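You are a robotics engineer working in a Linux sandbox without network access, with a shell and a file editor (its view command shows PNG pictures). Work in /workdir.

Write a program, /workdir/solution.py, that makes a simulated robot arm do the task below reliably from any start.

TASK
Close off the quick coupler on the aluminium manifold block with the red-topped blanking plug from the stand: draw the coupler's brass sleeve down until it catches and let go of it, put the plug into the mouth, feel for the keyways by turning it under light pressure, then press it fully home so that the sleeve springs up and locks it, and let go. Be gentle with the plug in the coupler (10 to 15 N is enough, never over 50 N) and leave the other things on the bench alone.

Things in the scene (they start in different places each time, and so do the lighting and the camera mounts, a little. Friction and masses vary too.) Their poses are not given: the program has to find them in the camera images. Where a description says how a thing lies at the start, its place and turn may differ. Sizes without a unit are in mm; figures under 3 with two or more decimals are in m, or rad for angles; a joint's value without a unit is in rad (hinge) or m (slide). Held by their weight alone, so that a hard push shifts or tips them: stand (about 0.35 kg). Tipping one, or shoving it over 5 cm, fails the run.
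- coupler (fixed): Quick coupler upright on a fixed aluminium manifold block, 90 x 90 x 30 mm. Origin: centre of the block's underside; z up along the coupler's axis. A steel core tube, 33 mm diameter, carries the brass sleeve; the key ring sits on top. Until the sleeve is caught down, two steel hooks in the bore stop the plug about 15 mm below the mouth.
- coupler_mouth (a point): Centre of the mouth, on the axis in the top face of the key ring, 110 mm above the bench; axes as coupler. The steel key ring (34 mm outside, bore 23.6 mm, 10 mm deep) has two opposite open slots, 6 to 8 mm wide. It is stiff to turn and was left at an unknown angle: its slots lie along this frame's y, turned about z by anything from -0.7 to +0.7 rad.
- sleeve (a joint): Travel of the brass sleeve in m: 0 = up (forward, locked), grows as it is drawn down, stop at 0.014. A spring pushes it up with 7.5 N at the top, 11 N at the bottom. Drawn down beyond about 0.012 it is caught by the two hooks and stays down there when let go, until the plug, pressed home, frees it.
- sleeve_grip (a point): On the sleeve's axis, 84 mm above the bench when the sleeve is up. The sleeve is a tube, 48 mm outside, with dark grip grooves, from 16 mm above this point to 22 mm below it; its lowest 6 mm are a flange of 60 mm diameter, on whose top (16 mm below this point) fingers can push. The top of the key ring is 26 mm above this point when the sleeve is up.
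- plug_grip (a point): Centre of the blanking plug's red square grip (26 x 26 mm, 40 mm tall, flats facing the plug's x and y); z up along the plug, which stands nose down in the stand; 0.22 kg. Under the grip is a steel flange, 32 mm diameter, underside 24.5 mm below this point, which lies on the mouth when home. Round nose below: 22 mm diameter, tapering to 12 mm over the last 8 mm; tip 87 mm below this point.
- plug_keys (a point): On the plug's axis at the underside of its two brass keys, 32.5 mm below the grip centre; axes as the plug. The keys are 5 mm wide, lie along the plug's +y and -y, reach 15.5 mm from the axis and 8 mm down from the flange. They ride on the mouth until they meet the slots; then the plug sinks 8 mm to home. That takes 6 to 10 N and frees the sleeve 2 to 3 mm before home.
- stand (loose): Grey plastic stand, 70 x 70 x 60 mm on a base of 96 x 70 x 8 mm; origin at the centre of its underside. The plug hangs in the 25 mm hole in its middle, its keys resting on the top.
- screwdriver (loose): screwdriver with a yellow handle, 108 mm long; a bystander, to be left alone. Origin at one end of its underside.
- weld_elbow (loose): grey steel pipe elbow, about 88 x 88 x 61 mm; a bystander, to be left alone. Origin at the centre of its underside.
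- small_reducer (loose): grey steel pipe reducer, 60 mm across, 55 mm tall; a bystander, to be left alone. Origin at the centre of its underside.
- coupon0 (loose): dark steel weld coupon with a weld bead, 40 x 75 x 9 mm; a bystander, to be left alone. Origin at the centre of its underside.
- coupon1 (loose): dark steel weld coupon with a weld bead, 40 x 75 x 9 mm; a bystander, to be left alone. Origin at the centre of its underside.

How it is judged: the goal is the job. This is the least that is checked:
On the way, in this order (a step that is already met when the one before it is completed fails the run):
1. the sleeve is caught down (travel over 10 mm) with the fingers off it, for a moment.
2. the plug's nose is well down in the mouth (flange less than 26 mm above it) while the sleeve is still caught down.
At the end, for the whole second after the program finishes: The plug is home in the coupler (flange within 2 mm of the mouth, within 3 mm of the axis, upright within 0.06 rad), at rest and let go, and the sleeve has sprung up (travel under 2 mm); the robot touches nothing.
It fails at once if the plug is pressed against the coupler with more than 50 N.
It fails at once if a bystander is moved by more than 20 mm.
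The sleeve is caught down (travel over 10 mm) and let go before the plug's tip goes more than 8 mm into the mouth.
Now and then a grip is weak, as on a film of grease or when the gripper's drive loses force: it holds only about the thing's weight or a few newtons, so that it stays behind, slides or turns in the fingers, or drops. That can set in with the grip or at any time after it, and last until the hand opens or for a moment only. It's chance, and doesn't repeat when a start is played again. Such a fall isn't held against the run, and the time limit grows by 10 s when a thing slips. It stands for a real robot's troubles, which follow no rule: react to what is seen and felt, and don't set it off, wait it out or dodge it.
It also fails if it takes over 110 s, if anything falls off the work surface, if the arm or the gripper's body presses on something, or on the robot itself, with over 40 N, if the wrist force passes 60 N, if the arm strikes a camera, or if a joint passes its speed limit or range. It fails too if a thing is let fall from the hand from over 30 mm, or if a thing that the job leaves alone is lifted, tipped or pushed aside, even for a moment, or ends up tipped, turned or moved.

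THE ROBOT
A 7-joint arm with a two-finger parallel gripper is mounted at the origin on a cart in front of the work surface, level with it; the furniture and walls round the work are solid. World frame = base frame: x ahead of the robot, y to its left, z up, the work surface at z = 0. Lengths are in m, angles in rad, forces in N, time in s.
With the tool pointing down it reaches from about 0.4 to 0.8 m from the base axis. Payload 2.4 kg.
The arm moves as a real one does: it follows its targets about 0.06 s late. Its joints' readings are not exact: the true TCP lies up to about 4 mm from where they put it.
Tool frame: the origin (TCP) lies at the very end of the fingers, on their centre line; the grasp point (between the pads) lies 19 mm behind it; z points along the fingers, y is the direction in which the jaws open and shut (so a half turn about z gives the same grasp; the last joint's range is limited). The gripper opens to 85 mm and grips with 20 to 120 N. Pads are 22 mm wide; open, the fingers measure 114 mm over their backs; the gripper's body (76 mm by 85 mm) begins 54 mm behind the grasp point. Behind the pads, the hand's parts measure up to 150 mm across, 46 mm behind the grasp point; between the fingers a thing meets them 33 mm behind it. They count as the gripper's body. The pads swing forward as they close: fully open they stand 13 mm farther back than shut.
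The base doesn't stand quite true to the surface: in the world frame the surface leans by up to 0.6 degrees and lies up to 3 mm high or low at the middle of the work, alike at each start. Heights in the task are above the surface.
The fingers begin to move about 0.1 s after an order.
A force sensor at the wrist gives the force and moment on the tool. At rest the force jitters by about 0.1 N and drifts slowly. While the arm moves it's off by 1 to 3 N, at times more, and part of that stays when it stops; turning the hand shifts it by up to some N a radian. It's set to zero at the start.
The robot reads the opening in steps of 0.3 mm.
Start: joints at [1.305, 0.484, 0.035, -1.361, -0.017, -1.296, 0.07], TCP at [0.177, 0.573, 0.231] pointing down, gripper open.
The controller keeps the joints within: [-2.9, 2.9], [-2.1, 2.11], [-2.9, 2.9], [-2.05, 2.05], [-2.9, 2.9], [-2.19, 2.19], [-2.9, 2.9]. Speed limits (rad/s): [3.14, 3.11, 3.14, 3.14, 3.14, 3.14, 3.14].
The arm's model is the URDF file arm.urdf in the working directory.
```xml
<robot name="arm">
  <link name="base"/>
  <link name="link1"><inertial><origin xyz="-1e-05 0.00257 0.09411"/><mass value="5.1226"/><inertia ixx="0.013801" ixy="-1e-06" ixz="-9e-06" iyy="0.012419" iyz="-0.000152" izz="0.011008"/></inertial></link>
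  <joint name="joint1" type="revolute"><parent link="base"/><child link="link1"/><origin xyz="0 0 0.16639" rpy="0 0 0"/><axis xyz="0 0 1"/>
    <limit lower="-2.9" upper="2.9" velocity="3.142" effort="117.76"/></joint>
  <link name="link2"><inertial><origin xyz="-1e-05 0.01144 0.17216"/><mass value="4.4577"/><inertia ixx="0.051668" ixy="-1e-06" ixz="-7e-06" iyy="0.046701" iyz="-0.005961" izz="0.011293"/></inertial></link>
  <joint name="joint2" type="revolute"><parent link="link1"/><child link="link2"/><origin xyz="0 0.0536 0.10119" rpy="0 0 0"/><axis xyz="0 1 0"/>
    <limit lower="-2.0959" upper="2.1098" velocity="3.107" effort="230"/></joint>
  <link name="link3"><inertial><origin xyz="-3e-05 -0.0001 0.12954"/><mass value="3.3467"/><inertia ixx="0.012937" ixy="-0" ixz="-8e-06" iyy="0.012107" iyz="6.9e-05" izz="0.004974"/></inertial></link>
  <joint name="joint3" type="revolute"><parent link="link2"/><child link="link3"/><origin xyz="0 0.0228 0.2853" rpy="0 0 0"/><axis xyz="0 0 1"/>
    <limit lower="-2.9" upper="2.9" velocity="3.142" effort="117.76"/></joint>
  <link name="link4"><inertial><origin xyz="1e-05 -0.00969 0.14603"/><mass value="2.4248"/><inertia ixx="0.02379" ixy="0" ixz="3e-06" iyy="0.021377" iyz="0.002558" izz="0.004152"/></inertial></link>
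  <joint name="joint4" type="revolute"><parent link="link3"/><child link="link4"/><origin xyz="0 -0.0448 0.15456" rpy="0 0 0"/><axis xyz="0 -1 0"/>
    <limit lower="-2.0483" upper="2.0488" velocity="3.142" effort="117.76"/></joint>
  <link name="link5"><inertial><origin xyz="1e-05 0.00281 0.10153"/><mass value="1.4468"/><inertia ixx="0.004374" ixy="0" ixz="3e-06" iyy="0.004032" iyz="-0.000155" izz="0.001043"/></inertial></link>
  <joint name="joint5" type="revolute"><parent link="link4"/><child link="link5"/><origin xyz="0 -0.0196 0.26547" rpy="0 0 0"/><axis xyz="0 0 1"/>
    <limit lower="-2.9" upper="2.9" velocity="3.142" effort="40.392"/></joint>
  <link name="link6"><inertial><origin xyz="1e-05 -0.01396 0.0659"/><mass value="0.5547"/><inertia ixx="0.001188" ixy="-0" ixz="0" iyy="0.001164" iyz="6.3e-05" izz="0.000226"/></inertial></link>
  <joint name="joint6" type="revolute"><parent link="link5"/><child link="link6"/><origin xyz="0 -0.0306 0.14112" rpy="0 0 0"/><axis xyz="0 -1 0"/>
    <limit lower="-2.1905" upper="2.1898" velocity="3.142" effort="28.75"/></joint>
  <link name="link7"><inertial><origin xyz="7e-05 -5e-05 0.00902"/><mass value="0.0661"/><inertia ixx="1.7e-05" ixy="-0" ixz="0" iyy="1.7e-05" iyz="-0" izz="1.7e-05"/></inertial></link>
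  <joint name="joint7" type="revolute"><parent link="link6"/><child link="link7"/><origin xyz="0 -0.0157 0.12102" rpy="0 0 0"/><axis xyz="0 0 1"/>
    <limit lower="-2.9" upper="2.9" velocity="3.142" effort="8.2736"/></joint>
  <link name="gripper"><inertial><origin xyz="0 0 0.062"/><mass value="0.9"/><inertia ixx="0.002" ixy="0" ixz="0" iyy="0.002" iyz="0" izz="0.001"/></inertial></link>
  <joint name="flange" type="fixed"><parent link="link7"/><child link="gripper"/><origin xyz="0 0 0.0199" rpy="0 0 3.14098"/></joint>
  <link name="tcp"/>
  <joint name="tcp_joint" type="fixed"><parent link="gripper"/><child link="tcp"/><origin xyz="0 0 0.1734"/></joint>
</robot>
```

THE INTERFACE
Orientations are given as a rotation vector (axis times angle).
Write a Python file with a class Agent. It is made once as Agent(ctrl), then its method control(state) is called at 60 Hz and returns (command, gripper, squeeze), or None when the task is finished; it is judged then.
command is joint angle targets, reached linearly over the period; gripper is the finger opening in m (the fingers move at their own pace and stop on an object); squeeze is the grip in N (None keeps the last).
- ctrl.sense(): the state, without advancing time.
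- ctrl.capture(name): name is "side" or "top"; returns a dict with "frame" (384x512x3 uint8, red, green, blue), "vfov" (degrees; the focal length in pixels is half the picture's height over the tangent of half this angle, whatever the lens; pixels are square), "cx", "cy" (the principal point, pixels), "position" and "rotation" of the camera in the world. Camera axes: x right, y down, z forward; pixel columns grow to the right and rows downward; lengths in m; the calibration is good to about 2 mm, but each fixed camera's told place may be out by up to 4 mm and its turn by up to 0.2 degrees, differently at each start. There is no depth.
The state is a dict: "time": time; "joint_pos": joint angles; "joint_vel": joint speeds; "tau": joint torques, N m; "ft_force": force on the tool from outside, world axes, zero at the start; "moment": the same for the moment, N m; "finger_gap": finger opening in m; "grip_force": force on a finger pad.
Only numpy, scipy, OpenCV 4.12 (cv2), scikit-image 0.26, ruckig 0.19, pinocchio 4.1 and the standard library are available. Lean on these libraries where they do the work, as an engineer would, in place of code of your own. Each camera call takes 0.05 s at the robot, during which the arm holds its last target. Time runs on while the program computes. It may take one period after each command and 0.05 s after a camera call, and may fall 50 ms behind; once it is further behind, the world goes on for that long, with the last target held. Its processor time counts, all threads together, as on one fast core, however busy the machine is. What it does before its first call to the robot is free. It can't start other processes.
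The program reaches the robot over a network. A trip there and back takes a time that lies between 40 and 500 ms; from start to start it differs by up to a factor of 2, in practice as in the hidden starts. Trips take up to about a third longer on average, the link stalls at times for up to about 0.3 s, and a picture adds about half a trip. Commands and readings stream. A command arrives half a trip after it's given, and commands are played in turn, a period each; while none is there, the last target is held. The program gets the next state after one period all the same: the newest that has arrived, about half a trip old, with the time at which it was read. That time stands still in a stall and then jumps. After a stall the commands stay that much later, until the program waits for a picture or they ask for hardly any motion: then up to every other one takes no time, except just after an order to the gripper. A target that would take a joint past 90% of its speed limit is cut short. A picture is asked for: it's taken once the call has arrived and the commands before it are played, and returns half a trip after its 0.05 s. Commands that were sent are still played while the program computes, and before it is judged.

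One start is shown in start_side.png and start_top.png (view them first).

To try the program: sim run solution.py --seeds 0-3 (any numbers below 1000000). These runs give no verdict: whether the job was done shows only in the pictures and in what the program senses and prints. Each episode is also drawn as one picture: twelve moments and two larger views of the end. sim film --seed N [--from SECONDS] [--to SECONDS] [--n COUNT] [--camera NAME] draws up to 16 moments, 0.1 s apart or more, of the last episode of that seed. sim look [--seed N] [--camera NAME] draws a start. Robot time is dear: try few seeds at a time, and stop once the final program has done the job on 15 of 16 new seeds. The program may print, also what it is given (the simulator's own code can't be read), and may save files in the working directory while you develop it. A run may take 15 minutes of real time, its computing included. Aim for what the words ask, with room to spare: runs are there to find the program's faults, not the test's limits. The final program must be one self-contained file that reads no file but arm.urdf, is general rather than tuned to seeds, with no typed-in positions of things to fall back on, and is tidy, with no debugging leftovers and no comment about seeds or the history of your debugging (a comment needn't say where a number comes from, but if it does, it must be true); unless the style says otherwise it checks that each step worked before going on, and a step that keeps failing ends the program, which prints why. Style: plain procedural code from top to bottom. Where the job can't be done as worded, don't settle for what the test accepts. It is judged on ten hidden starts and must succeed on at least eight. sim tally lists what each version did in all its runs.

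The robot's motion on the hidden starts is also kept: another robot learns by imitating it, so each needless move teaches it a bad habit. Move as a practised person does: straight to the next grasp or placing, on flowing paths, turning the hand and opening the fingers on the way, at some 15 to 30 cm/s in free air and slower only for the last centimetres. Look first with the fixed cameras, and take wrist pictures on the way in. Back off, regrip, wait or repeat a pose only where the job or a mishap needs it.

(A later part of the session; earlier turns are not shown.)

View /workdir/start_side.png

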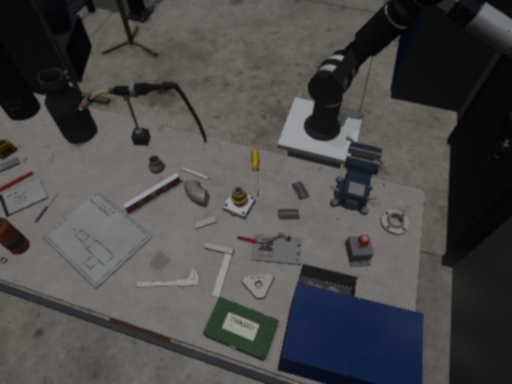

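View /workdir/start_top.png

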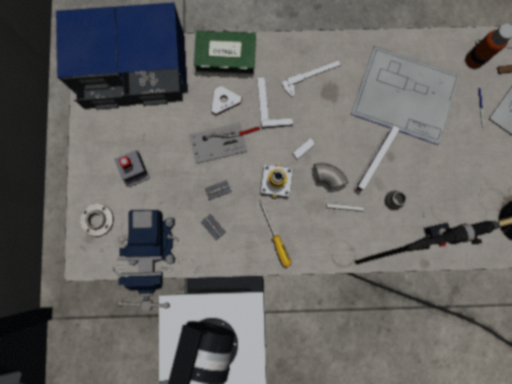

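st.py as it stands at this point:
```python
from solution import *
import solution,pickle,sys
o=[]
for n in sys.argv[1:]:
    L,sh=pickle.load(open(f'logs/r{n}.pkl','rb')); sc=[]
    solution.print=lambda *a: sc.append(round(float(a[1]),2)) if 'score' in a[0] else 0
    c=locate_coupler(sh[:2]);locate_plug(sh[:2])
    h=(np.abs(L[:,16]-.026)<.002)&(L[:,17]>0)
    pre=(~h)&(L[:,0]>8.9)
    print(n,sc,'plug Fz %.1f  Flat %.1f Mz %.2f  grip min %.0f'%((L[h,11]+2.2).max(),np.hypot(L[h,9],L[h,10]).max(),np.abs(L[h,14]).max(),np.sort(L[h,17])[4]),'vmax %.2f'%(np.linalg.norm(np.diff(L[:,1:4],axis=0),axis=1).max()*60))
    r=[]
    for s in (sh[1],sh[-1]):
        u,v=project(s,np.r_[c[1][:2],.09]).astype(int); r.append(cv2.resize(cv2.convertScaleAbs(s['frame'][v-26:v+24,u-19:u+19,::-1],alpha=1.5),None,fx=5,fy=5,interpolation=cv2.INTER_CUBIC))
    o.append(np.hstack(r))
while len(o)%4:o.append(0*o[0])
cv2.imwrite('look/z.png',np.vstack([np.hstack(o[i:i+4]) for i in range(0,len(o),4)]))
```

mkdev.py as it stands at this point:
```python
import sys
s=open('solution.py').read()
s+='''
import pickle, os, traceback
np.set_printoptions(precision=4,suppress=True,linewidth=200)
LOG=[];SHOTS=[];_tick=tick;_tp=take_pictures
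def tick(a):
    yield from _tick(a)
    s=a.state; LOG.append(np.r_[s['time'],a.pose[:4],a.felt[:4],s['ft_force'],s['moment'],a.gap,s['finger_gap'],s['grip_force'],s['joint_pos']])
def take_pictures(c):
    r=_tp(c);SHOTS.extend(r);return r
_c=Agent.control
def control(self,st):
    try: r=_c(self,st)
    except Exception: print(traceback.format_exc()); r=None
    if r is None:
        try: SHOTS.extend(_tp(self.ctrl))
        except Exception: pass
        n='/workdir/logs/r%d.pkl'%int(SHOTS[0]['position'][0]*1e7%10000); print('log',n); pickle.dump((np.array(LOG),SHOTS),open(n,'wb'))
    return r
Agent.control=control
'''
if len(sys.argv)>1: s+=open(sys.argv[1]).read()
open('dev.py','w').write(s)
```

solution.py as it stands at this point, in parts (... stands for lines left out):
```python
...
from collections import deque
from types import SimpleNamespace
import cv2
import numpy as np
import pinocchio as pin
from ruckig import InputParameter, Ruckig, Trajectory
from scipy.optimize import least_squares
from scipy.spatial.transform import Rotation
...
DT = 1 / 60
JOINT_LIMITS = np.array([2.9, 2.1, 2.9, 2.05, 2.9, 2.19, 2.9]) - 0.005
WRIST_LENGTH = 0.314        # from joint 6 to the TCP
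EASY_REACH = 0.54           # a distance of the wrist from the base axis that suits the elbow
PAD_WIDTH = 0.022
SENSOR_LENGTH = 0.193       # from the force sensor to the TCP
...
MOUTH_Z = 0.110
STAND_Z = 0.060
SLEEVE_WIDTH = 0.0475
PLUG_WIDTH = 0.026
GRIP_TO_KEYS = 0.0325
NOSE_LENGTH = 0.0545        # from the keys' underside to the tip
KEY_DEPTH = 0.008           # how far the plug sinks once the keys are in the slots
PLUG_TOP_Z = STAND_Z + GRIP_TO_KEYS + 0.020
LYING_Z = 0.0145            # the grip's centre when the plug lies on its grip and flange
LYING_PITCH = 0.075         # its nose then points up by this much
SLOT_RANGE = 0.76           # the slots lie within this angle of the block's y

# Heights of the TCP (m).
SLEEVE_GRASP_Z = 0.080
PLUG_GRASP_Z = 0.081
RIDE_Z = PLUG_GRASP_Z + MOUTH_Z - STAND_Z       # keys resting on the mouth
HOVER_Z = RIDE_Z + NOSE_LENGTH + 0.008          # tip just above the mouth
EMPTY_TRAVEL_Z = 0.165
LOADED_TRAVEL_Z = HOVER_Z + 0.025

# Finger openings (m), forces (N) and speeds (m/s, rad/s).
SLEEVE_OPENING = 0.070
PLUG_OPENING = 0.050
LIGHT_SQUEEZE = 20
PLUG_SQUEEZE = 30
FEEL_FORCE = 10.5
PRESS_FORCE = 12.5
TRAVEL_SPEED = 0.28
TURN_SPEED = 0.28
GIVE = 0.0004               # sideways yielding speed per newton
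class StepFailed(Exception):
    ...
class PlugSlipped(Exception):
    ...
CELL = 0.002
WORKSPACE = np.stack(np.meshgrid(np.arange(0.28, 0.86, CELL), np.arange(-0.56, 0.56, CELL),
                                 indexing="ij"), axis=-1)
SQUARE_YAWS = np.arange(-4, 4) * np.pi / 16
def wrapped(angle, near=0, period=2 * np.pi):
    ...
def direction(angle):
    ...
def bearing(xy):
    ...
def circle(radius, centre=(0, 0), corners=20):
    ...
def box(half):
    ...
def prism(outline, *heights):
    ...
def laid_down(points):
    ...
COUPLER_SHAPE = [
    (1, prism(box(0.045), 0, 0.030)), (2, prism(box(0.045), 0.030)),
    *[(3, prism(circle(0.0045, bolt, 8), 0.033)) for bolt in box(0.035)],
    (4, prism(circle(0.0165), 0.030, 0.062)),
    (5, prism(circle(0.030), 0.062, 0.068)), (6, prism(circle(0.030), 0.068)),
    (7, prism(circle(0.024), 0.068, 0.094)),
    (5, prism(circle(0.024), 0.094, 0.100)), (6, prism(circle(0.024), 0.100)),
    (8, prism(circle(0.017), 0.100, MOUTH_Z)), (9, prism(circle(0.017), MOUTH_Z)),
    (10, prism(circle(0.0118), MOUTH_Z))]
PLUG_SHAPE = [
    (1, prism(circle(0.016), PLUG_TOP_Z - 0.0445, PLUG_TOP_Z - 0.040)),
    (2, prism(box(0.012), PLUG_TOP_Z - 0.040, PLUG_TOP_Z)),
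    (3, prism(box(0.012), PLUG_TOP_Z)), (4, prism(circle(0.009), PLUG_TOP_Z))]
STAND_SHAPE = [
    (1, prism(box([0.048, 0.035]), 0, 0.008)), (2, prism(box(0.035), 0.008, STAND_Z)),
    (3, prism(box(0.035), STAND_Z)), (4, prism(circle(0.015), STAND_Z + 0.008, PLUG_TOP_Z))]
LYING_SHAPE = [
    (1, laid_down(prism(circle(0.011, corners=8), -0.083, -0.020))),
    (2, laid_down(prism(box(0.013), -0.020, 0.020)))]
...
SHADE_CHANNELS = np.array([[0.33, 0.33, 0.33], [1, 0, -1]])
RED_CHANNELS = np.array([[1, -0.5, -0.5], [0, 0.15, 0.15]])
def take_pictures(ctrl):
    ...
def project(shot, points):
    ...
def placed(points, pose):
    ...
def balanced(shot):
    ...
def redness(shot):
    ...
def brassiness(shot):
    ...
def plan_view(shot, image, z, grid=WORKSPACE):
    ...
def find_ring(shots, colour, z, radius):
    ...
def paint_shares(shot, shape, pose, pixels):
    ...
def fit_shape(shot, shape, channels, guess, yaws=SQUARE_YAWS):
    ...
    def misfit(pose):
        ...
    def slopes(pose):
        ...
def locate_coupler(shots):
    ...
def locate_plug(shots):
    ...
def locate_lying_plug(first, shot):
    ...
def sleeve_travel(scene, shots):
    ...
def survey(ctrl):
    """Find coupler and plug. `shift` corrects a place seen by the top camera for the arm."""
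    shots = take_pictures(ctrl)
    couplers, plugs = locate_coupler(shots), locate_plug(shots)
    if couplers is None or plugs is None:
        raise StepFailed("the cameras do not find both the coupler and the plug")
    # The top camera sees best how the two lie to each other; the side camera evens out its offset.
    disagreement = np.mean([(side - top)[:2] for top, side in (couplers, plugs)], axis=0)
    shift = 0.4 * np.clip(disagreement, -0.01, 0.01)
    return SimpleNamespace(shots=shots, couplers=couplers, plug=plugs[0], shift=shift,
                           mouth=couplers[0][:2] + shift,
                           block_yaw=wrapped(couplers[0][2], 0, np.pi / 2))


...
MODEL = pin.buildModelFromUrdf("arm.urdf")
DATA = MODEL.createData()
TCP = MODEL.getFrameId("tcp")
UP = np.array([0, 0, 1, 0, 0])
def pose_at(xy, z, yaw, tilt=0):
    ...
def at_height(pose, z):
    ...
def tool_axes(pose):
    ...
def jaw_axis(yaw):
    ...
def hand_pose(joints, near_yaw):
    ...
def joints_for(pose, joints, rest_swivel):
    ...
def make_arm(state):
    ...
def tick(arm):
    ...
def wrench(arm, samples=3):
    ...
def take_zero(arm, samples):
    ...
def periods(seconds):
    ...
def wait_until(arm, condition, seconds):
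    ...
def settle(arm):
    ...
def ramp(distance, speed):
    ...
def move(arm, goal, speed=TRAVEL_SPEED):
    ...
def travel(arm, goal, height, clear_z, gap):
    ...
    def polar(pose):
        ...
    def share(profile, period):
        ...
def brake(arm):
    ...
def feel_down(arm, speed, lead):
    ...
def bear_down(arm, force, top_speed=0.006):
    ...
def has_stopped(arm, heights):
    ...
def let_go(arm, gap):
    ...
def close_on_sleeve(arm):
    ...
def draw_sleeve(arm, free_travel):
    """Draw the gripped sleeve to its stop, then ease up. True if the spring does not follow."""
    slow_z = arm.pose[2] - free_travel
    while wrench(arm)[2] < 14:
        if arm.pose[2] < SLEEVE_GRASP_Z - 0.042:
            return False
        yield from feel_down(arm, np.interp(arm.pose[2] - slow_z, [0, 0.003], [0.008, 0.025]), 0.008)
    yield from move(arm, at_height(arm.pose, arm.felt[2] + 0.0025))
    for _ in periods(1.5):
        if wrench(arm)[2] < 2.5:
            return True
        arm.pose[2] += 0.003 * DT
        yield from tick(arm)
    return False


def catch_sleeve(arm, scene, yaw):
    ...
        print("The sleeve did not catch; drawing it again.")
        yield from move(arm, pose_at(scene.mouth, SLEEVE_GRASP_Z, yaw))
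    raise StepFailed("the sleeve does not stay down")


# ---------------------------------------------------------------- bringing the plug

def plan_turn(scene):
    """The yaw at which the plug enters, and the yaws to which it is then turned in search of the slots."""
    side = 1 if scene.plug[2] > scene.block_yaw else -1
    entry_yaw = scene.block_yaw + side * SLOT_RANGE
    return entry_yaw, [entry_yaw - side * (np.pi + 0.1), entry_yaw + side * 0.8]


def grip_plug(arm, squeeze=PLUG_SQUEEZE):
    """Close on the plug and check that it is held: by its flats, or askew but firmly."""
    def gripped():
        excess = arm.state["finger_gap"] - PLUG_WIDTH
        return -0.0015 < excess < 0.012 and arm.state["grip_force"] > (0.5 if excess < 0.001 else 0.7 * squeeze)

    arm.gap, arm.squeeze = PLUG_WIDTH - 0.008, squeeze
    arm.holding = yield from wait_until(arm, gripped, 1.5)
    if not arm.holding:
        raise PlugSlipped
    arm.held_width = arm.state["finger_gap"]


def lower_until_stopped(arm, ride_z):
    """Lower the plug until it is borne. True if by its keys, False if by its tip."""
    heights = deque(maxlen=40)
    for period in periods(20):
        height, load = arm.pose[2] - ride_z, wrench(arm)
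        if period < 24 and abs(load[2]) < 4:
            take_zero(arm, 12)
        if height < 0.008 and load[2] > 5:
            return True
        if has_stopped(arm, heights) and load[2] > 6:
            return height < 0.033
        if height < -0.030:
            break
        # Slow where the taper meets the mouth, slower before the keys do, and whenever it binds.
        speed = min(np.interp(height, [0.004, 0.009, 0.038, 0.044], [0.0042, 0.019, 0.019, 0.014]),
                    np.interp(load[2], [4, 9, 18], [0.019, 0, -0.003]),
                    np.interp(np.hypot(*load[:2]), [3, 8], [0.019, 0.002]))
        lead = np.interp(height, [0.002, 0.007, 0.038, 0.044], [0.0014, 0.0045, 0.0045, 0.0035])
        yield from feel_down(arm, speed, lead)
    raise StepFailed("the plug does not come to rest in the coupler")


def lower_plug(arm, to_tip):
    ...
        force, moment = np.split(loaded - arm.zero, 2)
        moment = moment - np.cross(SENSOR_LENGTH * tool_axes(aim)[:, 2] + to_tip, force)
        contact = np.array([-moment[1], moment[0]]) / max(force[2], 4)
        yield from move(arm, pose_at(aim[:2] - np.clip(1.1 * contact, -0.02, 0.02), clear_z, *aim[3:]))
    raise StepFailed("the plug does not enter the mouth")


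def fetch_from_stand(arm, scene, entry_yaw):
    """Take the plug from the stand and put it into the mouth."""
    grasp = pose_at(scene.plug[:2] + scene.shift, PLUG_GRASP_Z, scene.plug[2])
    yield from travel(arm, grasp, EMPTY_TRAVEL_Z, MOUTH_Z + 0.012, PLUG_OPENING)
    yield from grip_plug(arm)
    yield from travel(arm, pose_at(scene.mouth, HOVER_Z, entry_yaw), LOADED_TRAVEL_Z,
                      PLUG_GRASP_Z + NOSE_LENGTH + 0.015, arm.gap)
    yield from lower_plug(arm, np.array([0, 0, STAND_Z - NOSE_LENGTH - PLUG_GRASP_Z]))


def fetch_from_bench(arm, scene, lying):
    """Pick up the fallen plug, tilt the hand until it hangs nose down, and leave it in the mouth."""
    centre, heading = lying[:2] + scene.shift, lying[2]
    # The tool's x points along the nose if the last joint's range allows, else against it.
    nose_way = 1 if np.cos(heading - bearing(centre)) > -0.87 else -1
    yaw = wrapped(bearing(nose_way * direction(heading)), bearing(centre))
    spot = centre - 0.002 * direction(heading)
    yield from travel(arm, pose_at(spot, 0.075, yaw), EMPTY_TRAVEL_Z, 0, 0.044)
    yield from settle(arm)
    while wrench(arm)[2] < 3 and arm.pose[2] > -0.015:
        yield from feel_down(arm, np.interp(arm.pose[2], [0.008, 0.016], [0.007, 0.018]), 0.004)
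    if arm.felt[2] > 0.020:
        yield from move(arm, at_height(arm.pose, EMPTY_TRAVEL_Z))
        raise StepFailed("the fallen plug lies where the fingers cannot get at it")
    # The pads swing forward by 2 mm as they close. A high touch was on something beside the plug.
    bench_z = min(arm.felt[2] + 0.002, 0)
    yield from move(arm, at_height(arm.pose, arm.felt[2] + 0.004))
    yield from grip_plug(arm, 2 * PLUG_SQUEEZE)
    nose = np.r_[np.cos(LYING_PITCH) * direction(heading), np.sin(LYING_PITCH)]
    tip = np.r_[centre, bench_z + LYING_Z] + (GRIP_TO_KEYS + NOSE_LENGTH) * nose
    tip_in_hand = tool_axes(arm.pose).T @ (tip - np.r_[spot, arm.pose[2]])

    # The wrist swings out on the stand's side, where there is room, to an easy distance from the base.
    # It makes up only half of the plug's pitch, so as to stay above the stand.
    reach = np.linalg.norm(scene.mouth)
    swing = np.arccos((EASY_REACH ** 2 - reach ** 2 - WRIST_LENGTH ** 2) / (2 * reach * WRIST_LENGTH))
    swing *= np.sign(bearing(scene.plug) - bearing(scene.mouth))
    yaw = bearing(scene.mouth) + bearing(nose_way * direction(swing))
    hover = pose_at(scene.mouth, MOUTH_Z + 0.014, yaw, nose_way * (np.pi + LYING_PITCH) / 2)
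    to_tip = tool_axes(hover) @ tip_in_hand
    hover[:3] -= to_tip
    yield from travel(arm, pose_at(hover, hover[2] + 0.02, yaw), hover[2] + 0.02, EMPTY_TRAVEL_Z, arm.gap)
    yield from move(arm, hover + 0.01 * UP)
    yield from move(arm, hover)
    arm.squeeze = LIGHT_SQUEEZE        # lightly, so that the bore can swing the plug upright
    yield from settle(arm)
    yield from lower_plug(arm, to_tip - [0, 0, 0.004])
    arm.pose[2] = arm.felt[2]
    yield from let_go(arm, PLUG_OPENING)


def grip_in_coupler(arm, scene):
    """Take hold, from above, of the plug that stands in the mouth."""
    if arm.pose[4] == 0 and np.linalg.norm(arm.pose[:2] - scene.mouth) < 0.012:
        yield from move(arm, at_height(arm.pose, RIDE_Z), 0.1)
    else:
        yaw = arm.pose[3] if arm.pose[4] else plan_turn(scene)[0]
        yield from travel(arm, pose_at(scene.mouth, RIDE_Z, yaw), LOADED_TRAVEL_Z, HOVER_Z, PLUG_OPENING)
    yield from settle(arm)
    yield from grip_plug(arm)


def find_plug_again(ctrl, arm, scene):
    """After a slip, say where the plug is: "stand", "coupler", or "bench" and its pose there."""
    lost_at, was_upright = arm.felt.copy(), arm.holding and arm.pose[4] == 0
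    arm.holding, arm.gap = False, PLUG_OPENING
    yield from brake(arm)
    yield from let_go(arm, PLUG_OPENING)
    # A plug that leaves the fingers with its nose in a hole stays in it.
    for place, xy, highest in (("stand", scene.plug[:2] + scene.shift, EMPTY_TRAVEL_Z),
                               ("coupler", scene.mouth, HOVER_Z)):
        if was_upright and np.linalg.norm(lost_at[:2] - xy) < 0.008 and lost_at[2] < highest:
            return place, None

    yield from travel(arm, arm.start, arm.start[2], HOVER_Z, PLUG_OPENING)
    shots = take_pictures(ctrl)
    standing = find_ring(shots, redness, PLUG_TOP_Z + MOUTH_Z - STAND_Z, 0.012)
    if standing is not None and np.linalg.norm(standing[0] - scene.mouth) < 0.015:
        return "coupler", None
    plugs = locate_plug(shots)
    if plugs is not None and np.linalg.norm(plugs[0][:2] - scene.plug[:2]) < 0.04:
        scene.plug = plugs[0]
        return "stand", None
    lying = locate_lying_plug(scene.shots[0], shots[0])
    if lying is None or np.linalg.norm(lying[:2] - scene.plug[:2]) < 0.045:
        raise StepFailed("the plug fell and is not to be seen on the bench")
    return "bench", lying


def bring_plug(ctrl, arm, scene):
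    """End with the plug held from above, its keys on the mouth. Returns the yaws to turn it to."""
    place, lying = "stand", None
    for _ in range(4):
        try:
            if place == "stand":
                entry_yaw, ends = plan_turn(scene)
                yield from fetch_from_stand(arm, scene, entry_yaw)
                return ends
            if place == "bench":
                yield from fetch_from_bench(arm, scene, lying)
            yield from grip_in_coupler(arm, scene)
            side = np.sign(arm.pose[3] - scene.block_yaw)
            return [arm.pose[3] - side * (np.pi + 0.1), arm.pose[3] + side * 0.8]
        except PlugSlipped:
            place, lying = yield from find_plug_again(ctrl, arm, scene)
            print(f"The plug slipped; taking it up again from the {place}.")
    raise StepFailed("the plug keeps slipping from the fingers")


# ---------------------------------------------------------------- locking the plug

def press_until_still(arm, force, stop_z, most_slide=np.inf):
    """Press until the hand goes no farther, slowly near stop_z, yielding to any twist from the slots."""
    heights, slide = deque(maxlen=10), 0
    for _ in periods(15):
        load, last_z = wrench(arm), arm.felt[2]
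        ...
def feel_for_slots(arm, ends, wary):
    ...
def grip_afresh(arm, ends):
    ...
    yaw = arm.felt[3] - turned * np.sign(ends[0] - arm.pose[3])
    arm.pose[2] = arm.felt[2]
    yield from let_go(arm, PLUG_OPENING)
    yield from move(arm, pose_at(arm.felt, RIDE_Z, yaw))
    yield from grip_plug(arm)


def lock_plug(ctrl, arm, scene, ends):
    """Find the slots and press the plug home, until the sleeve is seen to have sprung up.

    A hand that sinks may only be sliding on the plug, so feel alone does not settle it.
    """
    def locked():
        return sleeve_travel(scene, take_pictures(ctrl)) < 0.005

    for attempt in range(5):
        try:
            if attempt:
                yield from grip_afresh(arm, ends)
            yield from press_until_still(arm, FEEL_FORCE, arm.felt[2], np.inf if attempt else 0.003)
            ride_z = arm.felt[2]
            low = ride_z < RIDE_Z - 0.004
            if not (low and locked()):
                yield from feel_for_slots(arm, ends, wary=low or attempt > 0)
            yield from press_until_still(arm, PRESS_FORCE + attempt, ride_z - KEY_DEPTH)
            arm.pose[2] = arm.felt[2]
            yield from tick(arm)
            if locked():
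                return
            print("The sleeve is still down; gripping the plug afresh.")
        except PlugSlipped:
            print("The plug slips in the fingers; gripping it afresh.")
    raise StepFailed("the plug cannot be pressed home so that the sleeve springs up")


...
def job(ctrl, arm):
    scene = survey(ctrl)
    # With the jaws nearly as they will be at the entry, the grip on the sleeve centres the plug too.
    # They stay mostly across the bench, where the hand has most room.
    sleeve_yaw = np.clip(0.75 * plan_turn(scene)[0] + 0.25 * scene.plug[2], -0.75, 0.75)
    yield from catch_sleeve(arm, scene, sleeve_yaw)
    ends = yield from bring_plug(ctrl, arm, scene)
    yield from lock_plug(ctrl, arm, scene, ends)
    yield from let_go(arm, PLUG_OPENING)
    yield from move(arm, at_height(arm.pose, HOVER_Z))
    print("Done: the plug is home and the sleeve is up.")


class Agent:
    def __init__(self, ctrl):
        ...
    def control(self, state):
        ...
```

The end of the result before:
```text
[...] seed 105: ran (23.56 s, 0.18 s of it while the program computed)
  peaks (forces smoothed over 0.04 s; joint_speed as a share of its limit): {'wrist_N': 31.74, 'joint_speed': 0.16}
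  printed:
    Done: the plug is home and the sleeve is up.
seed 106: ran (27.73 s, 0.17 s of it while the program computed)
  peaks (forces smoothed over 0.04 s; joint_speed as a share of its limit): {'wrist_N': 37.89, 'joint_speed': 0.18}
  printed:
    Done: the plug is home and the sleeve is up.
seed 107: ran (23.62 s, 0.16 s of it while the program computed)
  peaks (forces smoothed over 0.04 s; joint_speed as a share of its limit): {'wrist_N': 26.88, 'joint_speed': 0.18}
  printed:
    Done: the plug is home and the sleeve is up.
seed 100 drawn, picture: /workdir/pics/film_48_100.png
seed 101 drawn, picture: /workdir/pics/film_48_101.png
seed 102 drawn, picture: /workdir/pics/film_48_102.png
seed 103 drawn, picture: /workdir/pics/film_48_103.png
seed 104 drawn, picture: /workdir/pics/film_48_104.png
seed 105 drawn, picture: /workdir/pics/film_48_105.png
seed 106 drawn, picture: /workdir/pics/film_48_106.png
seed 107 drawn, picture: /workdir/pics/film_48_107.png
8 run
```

```bash
cd /workdir; sim film --seed 100 --from 18 --to 30 --n 12 --camera side; cp solution.py clean.py; sed -i "s/open('solution.py')/open(__import__('os').environ.get('SRC','solution.py'))/" mkdev.py; SRC=with_dbg.py python3 mkdev.py; cp pics/film_48_100.png look/f100.png; sim run dev.py --seeds 100
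```

View /workdir/look/f100.png

```text
picture: /workdir/pics/part_1_100.png
seed 100: ran (24.17 s, 0.17 s of it while the program computed)
  peaks (forces smoothed over 0.04 s; joint_speed as a share of its limit): {'wrist_N': 36.32, 'joint_speed': 0.28}
  printed:
    DBG score 0.26628116
    DBG score 0.27380016
    DBG stand yaw 0.21591081483448538
    DBG [ 0.4263 -0.0389 -0.2776  0.4324 -0.0346 -0.27  ] [0.5705 0.1888 0.2931 0.5746 0.1927 0.2411]
    DBG sleeve offset 0.006956591058451041 4.8083
    DBG sleeve bottom [ 0.4255 -0.0316  0.0685  0.4348 -0.0027] [-3.0228 -0.2999 15.3794  0.123   0.6083  0.1168] 6.125
    DBG mouth [ 0.4256 -0.0315]
    DBG contact True 0.0010084512305492954 [ 0.4263 -0.0311  0.132   0.4827 -0.0001] [-0.3526  0.4815  5.2722  0.0228  0.1416  0.0045] 16.6583
    DBG ride 0.0008963705377468267 16.825
    DBG drop [ 0.426  -0.0304  0.1306 -0.114  -0.0011] [ 0.7158  0.7902  0.7841 -0.0138 -0.1287 -0.0025] 19.225
    DBG home 0.00789022617207949 [ 0.4258 -0.0305  0.124  -0.1591  0.0001] [ 0.1164  2.0058 11.5732  0.2928 -0.1227  0.0128] 20.5417
    DBG travel seen 0.0
    Done: the plug is home and the sleeve is up.
    log /workdir/logs/r8783.pkl
seed 100 drawn, picture: /workdir/pics/film_49_100.png
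1 run
```

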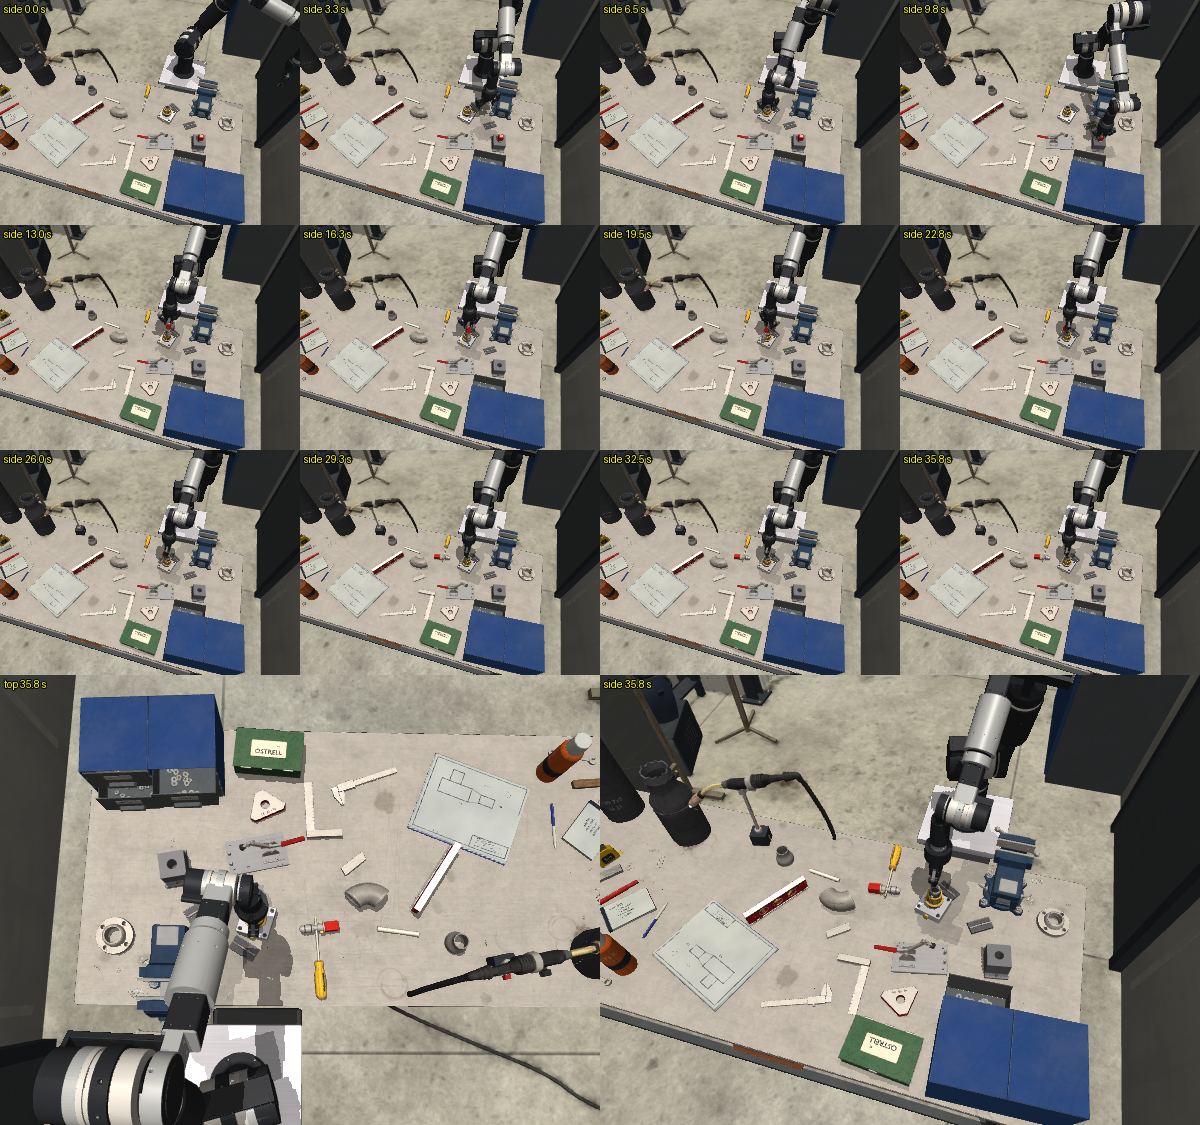

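```bash
cd /workdir; python3 -c "
import cv2,numpy as np
im=cv2.imread('pics/part_1_100.png');print(im.shape)
H,W=im.shape[:2];c=4 if W/H>1.5 else 3;r=12//c;h,w=H//r,W//c
o=[cv2.resize(cv2.convertScaleAbs(im[i*h+int(h*.36):i*h+int(h*.58),j*w+int(w*.47):j*w+int(w*.635)],alpha=1.5),(380,380),interpolation=cv2.INTER_CUBIC) for i in range(r) for j in range(c)]
cv2.imwrite('look/z.png',np.vstack([np.hstack(o[i:i+4]) for i in (0,4,8)]))
im=cv2.imread('look/f100.png');h,w=225,300
o=[cv2.resize(cv2.convertScaleAbs(im[i*h+int(h*.36):i*h+int(h*.58),j*w+int(w*.47):j*w+int(w*.635)],alpha=1.5),(380,380),interpolation=cv2.INTER_CUBIC) for i in (1,) for j in range(4)]
cv2.imwrite('look/z2.png',np.hstack(o))"
```

View /workdir/look/z.png

View /workdir/look/z2.png

```text
(675, 1200, 3)
```

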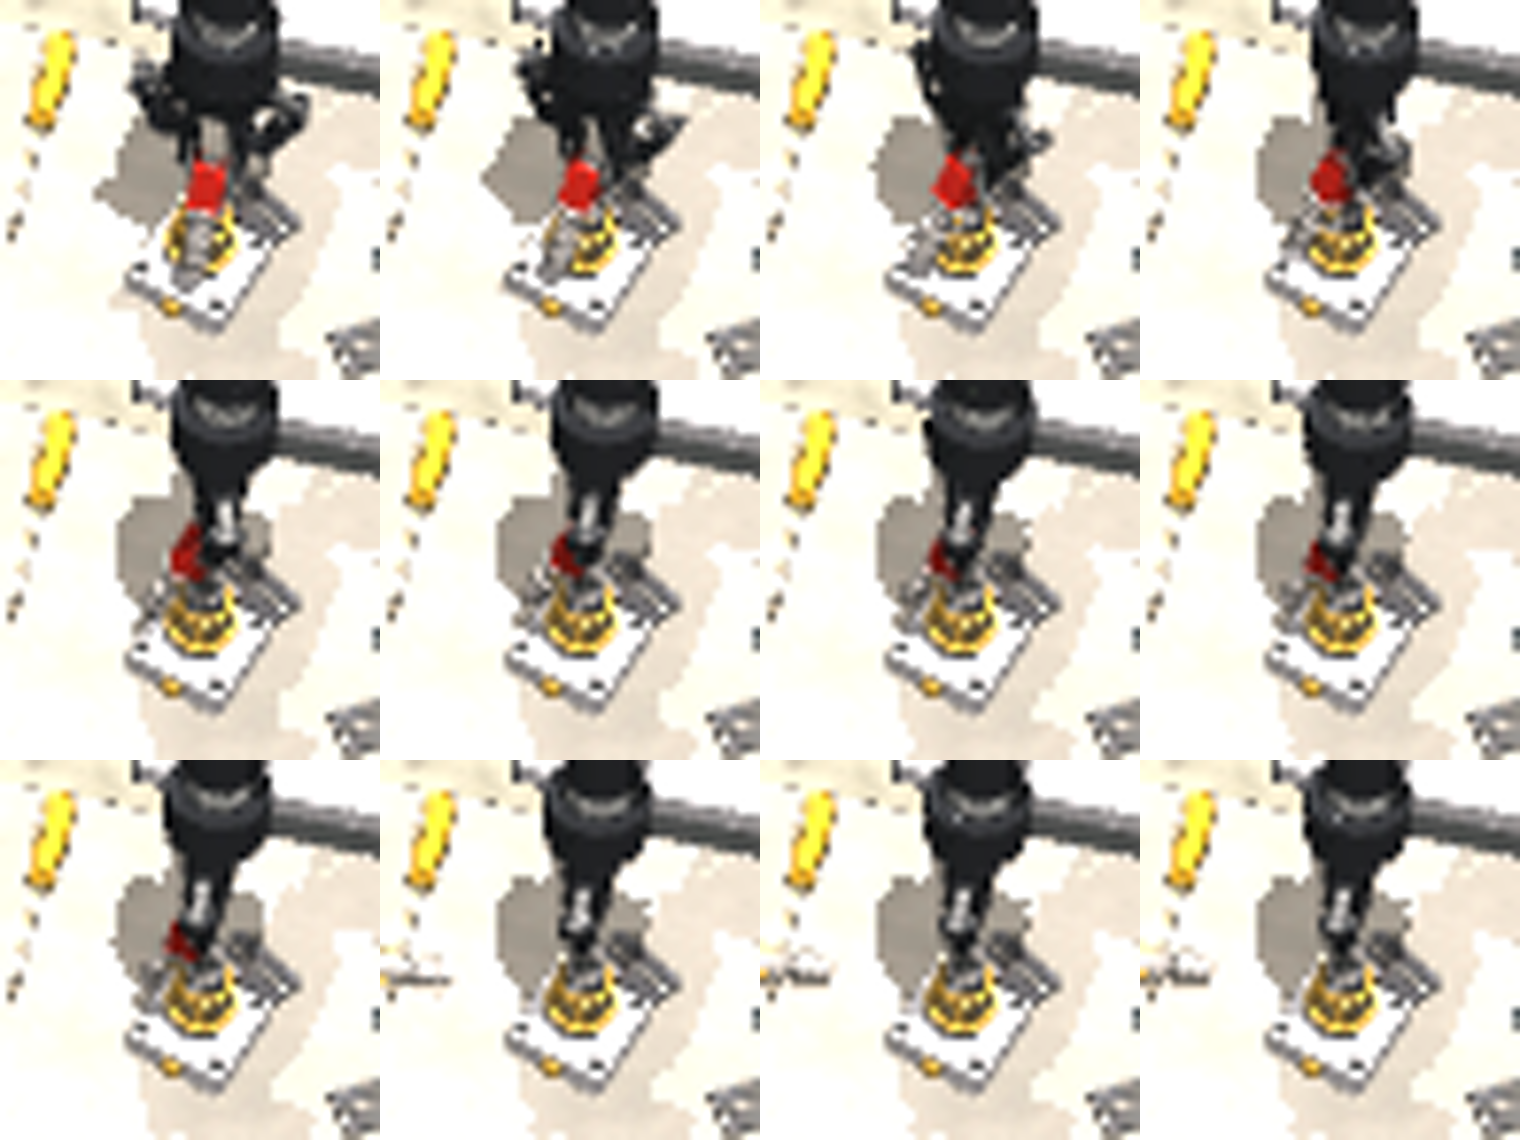

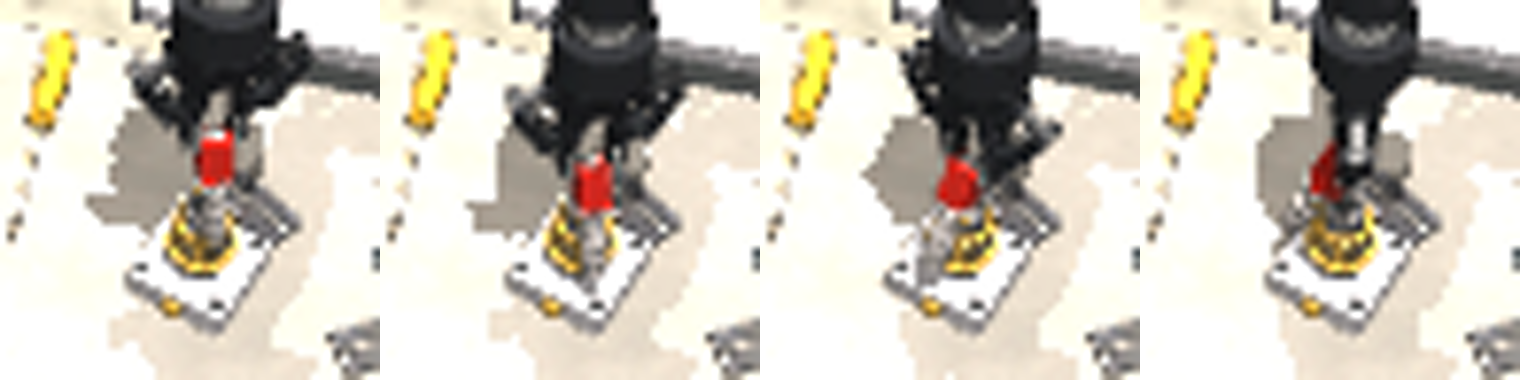

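```bash
cd /workdir; python3 - <<'E'
s=open('with_dbg.py').read()
def rep(a,b):
    global s
    assert a in s,a; s=s.replace(a,b)
def sub(a,b,new):
    global s
    i=s.index(a); j=s.index(b,i); s=s[:i]+new+s[j:]
rep("bearing(centre)) > -0.8 else","bearing(centre)) > -0.87 else")
rep('''takes a place seen by the top camera to the arm's frame."""''','''corrects a place seen by the top camera for the arm."""''')
rep('''HOVER_Z = RIDE_Z + NOSE_LENGTH + 0.008          # tip just above the mouth
''','''HOVER_Z = RIDE_Z + NOSE_LENGTH + 0.030          # tip clear of the mouth, even if the plug has slid
CLEAR_Z = RIDE_Z + 0.055                        # fingers clear of a plug that stands in the mouth
''')
rep("LOADED_TRAVEL_Z = HOVER_Z + 0.025","LOADED_TRAVEL_Z = HOVER_Z + 0.015")
rep("PLUG_GRASP_Z + NOSE_LENGTH + 0.015, arm.gap)","PLUG_GRASP_Z + NOSE_LENGTH + 0.025, arm.gap)")
rep("LOADED_TRAVEL_Z, HOVER_Z, PLUG_OPENING)","HOVER_Z, CLEAR_Z, PLUG_OPENING)")
rep("arm.start[2], HOVER_Z, PLUG_OPENING)","arm.start[2], CLEAR_Z, PLUG_OPENING)")
rep('("coupler", scene.mouth, HOVER_Z)','("coupler", scene.mouth, HOVER_Z - 0.010)')
rep("move(arm, at_height(arm.pose, HOVER_Z))","move(arm, at_height(arm.pose, CLEAR_Z))")
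rep("return height < 0.033","return arm.felt[2] - ride_z < 0.040")
sub("        speed = min(np.interp(height","        yield from feel_down(arm, speed, lead)",'''        pace = np.interp(height, [0.004, 0.009, 0.038, 0.044, 0.058, 0.066],
                         [0.0042, 0.020, 0.020, 0.015, 0.015, 0.025])
        speed = min(pace, np.interp(load[2], [4, 9, 18], [0.025, 0, -0.003]),
                    np.interp(np.hypot(*load[:2]), [3, 8], [0.025, 0.002]))
''')
rep("yield from feel_down(arm, speed, lead)\n    raise","yield from feel_down(arm, speed, 0.0004 + 0.21 * pace)\n    raise")
rep('''    slow_z = arm.pose[2] - free_travel
''','''    slow_z = arm.pose[2] - free_travel
    slow_lead = 0.019 * arm.pose[:2] @ arm.pose[:2]      # the arm is the softer the farther it reaches
''')
rep('''        yield from feel_down(arm, np.interp(arm.pose[2] - slow_z, [0, 0.003], [0.008, 0.025]), 0.008)
''','''        brisk = np.clip((arm.pose[2] - slow_z) / 0.003, 0, 1)
        yield from feel_down(arm, 0.0065 + 0.0185 * brisk, 0.008 if brisk else slow_lead)
''')
rep('''        return -0.0015 < excess < 0.012 and arm.state["grip_force"] > (0.5 if excess < 0.001 else 0.7 * squeeze)
''','''        least_force = 0.5 if excess < 0.001 else 0.7 * squeeze
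        return -0.0015 < excess < 0.012 and arm.state["grip_force"] > least_force
''')
sub("def bring_plug","# ---------------------------------------------------------------- locking",'''def bring_plug(arm, scene, place, lying):
    """End with the plug held from above, its keys on the mouth. Returns the yaws to turn it to."""
    if place == "stand":
        entry_yaw, ends = plan_turn(scene)
        yield from fetch_from_stand(arm, scene, entry_yaw)
        return ends
    if place == "bench":
        yield from fetch_from_bench(arm, scene, lying)
    yield from grip_in_coupler(arm, scene)
    return search_ends(arm.pose[3], scene)


''')
rep('''    return entry_yaw, [entry_yaw - side * (np.pi + 0.1), entry_yaw + side * 0.8]
''','''    return entry_yaw, search_ends(entry_yaw, scene)
''')
sub("def plan_turn","def grip_plug",'''def entry_yaw(scene):
    """The yaw at which the plug enters: the end of the slots' range that is nearer to its own."""
    return scene.block_yaw + np.copysign(SLOT_RANGE, scene.plug[2] - scene.block_yaw)


''')
sub("def bring_plug","# ---------------------------------------------------------------- locking",'''def bring_plug(arm, scene, place, lying):
    """End with the plug held from above, its keys on the mouth."""
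    if place == "stand":
        yield from fetch_from_stand(arm, scene)
        return
    if place == "bench":
        yield from fetch_from_bench(arm, scene, lying)
    yield from grip_in_coupler(arm, scene)


''')
rep("def fetch_from_stand(arm, scene, entry_yaw):","def fetch_from_stand(arm, scene):")
rep("HOVER_Z, entry_yaw), LOADED","HOVER_Z, entry_yaw(scene)), LOADED")
s=s.replace("plan_turn(scene)[0]","entry_yaw(scene)")
rep("def lock_plug(ctrl, arm, scene, ends):","def lock_plug(ctrl, arm, scene):")
rep('''    for attempt in range(5):
        try:
            if attempt:
                yield from grip_afresh(arm, ends)
''','''    # Half a turn through the slots' range covers every case; should that fail, turn back.
    side = np.copysign(1, arm.pose[3] - scene.block_yaw)
    ends = [arm.pose[3] - side * (np.pi + 0.1), arm.pose[3] + side * 0.8]
    for attempt in range(5):
        if attempt:
            yield from grip_afresh(arm, ends)
        try:
''')
rep('''    ends = yield from bring_plug(ctrl, arm, scene)
    yield from lock_plug(ctrl, arm, scene, ends)
''','''
    place, lying = "stand", None
    for _ in range(4):
        try:
            yield from bring_plug(arm, scene, place, lying)
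            yield from lock_plug(ctrl, arm, scene)
            break
        except PlugSlipped:
            place, lying = yield from find_plug_again(ctrl, arm, scene)
            print(f"The plug slipped; taking it up again from the {place}.")
    else:
        raise StepFailed("the plug keeps slipping from the fingers")

''')
rep("    arm.gap, arm.squeeze = PLUG_WIDTH - 0.008, squeeze\n","    arm.gap, arm.squeeze = PLUG_WIDTH - 0.008, squeeze\n")
open('with_dbg.py','w').write(s)
E
cat > fault.py <<'E'
_t2=tick; F={'n':0}
def tick(a):
    k=int(SHOTS[0]['position'][0]*1e7%10000); N={8783:17,4292:19,6064:15}[k]
    if (a.holding or F['n']) and F['n']<N:
        F['n']+=1; g=a.gap; a.gap=.0268; yield from _t2(a); a.gap=g
    else: yield from _t2(a)
E
SRC=with_dbg.py python3 mkdev.py fault.py; sim run dev.py --seeds 100,20,23 | grep -v -e score -e drawn -e printed -e 'stand yaw' -e 'DBG mouth' -e 'sleeve offset' -e 'DBG \['; python3 st.py 8783 4292 6064
```

```text
seed 100: ran (23.57 s, 0.17 s of it while the program computed)
  peaks (forces smoothed over 0.04 s; joint_speed as a share of its limit): {'wrist_N': 43.46, 'joint_speed': 0.28}
    DBG sleeve bottom [ 0.4255 -0.0316  0.0685  0.4349 -0.0028] [-2.9747  0.1719 16.8509  0.1454  0.5947  0.1112] 6.2417
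    DBG contact True 0.022654097595430384 [ 0.4263 -0.0322  0.1537  0.4814 -0.004 ] [-3.2914  2.5768 29.8925  0.4996  0.7586  0.0423] 16.3083
    DBG ride 0.022727442046617724 16.475
    DBG drop [ 0.4237 -0.0307  0.1525 -0.102  -0.0025] [ 1.8815  0.4025  2.2808  0.0876 -0.3995 -0.0488] 18.9083
    DBG home 0.007442633961449535 [ 0.4244 -0.0304  0.1463 -0.1425 -0.0006] [ 1.5484  0.6572 13.5544  0.0871 -0.2561 -0.0229] 20.075
    DBG travel seen 0.0
    Done: the plug is home and the sleeve is up.
    log /workdir/logs/r8783.pkl
seed 20: ran (29.87 s, 0.14 s of it while the program computed)
  peaks (forces smoothed over 0.04 s; joint_speed as a share of its limit): {'wrist_N': 22.3, 'joint_speed': 0.22}
    DBG sleeve bottom [ 0.5525  0.1845  0.0687  0.6261 -0.0031] [-2.6327 -3.5229 14.7073 -0.5335  0.5133  0.1264] 5.7083
    DBG lost [ 0.4295 -0.0503  0.1158  0.1433  0.0029] 9.8917
    The plug slipped; taking it up again from the stand.
    DBG contact True -0.0010210421623415566 [ 0.5526  0.1844  0.13    0.7832 -0.0003] [-0.6882  0.1501  5.018   0.0151  0.1388  0.0068] 19.775
    DBG ride -0.0011196778706266675 19.9417
    DBG drop [ 0.5523  0.1863  0.1287 -0.5055 -0.0015] [ 2.1564 -0.981   4.7203 -0.0773 -0.5741  0.0021] 24.9583
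    DBG home 0.007919739772177525 [ 0.5526  0.1865  0.122  -0.5567  0.0003] [ 0.0279 -1.4702 11.5246 -0.2297 -0.087  -0.0068] 26.3083
    DBG travel seen 0.001
    Done: the plug is home and the sleeve is up.
    log /workdir/logs/r4292.pkl
seed 23: ran (28.89 s, 0.17 s of it while the program computed)
  peaks (forces smoothed over 0.04 s; joint_speed as a share of its limit): {'wrist_N': 28.71, 'joint_speed': 0.15}
    DBG sleeve bottom [ 0.506  -0.1784  0.0667 -0.7493 -0.0026] [-3.5416 -0.0118 15.4158  0.0899  0.6577  0.1878] 7.975
    DBG contact True 0.02423297520623227 [ 0.5061 -0.1791  0.1552 -0.9789 -0.0051] [-4.0655  0.481  26.8755  0.2949  1.0842 -0.0123] 20.4917
    DBG ride 0.024332955672097978 20.6583
    DBG drop [ 0.5055 -0.1769  0.1541 -0.271  -0.0037] [ 6.05    0.6414  5.8272  0.2579 -0.9749 -0.0528] 23.575
    DBG home 0.007359427520101103 [ 0.5068 -0.1768  0.148  -0.2526  0.0006] [ 2.1879 -1.2203 12.6256 -0.1518 -0.1336 -0.0604] 24.8917
    DBG travel seen 0.0
    Done: the plug is home and the sleeve is up.
    log /workdir/logs/r6064.pkl
3 run
8783 [] plug Fz 46.3  Flat 8.9 Mz 0.06  grip min 0 vmax 0.31
4292 [] plug Fz 14.3  Flat 5.5 Mz 0.06  grip min 0 vmax 0.44
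6064 [] plug Fz 29.6  Flat 6.8 Mz 0.13  grip min 0 vmax 0.29
```

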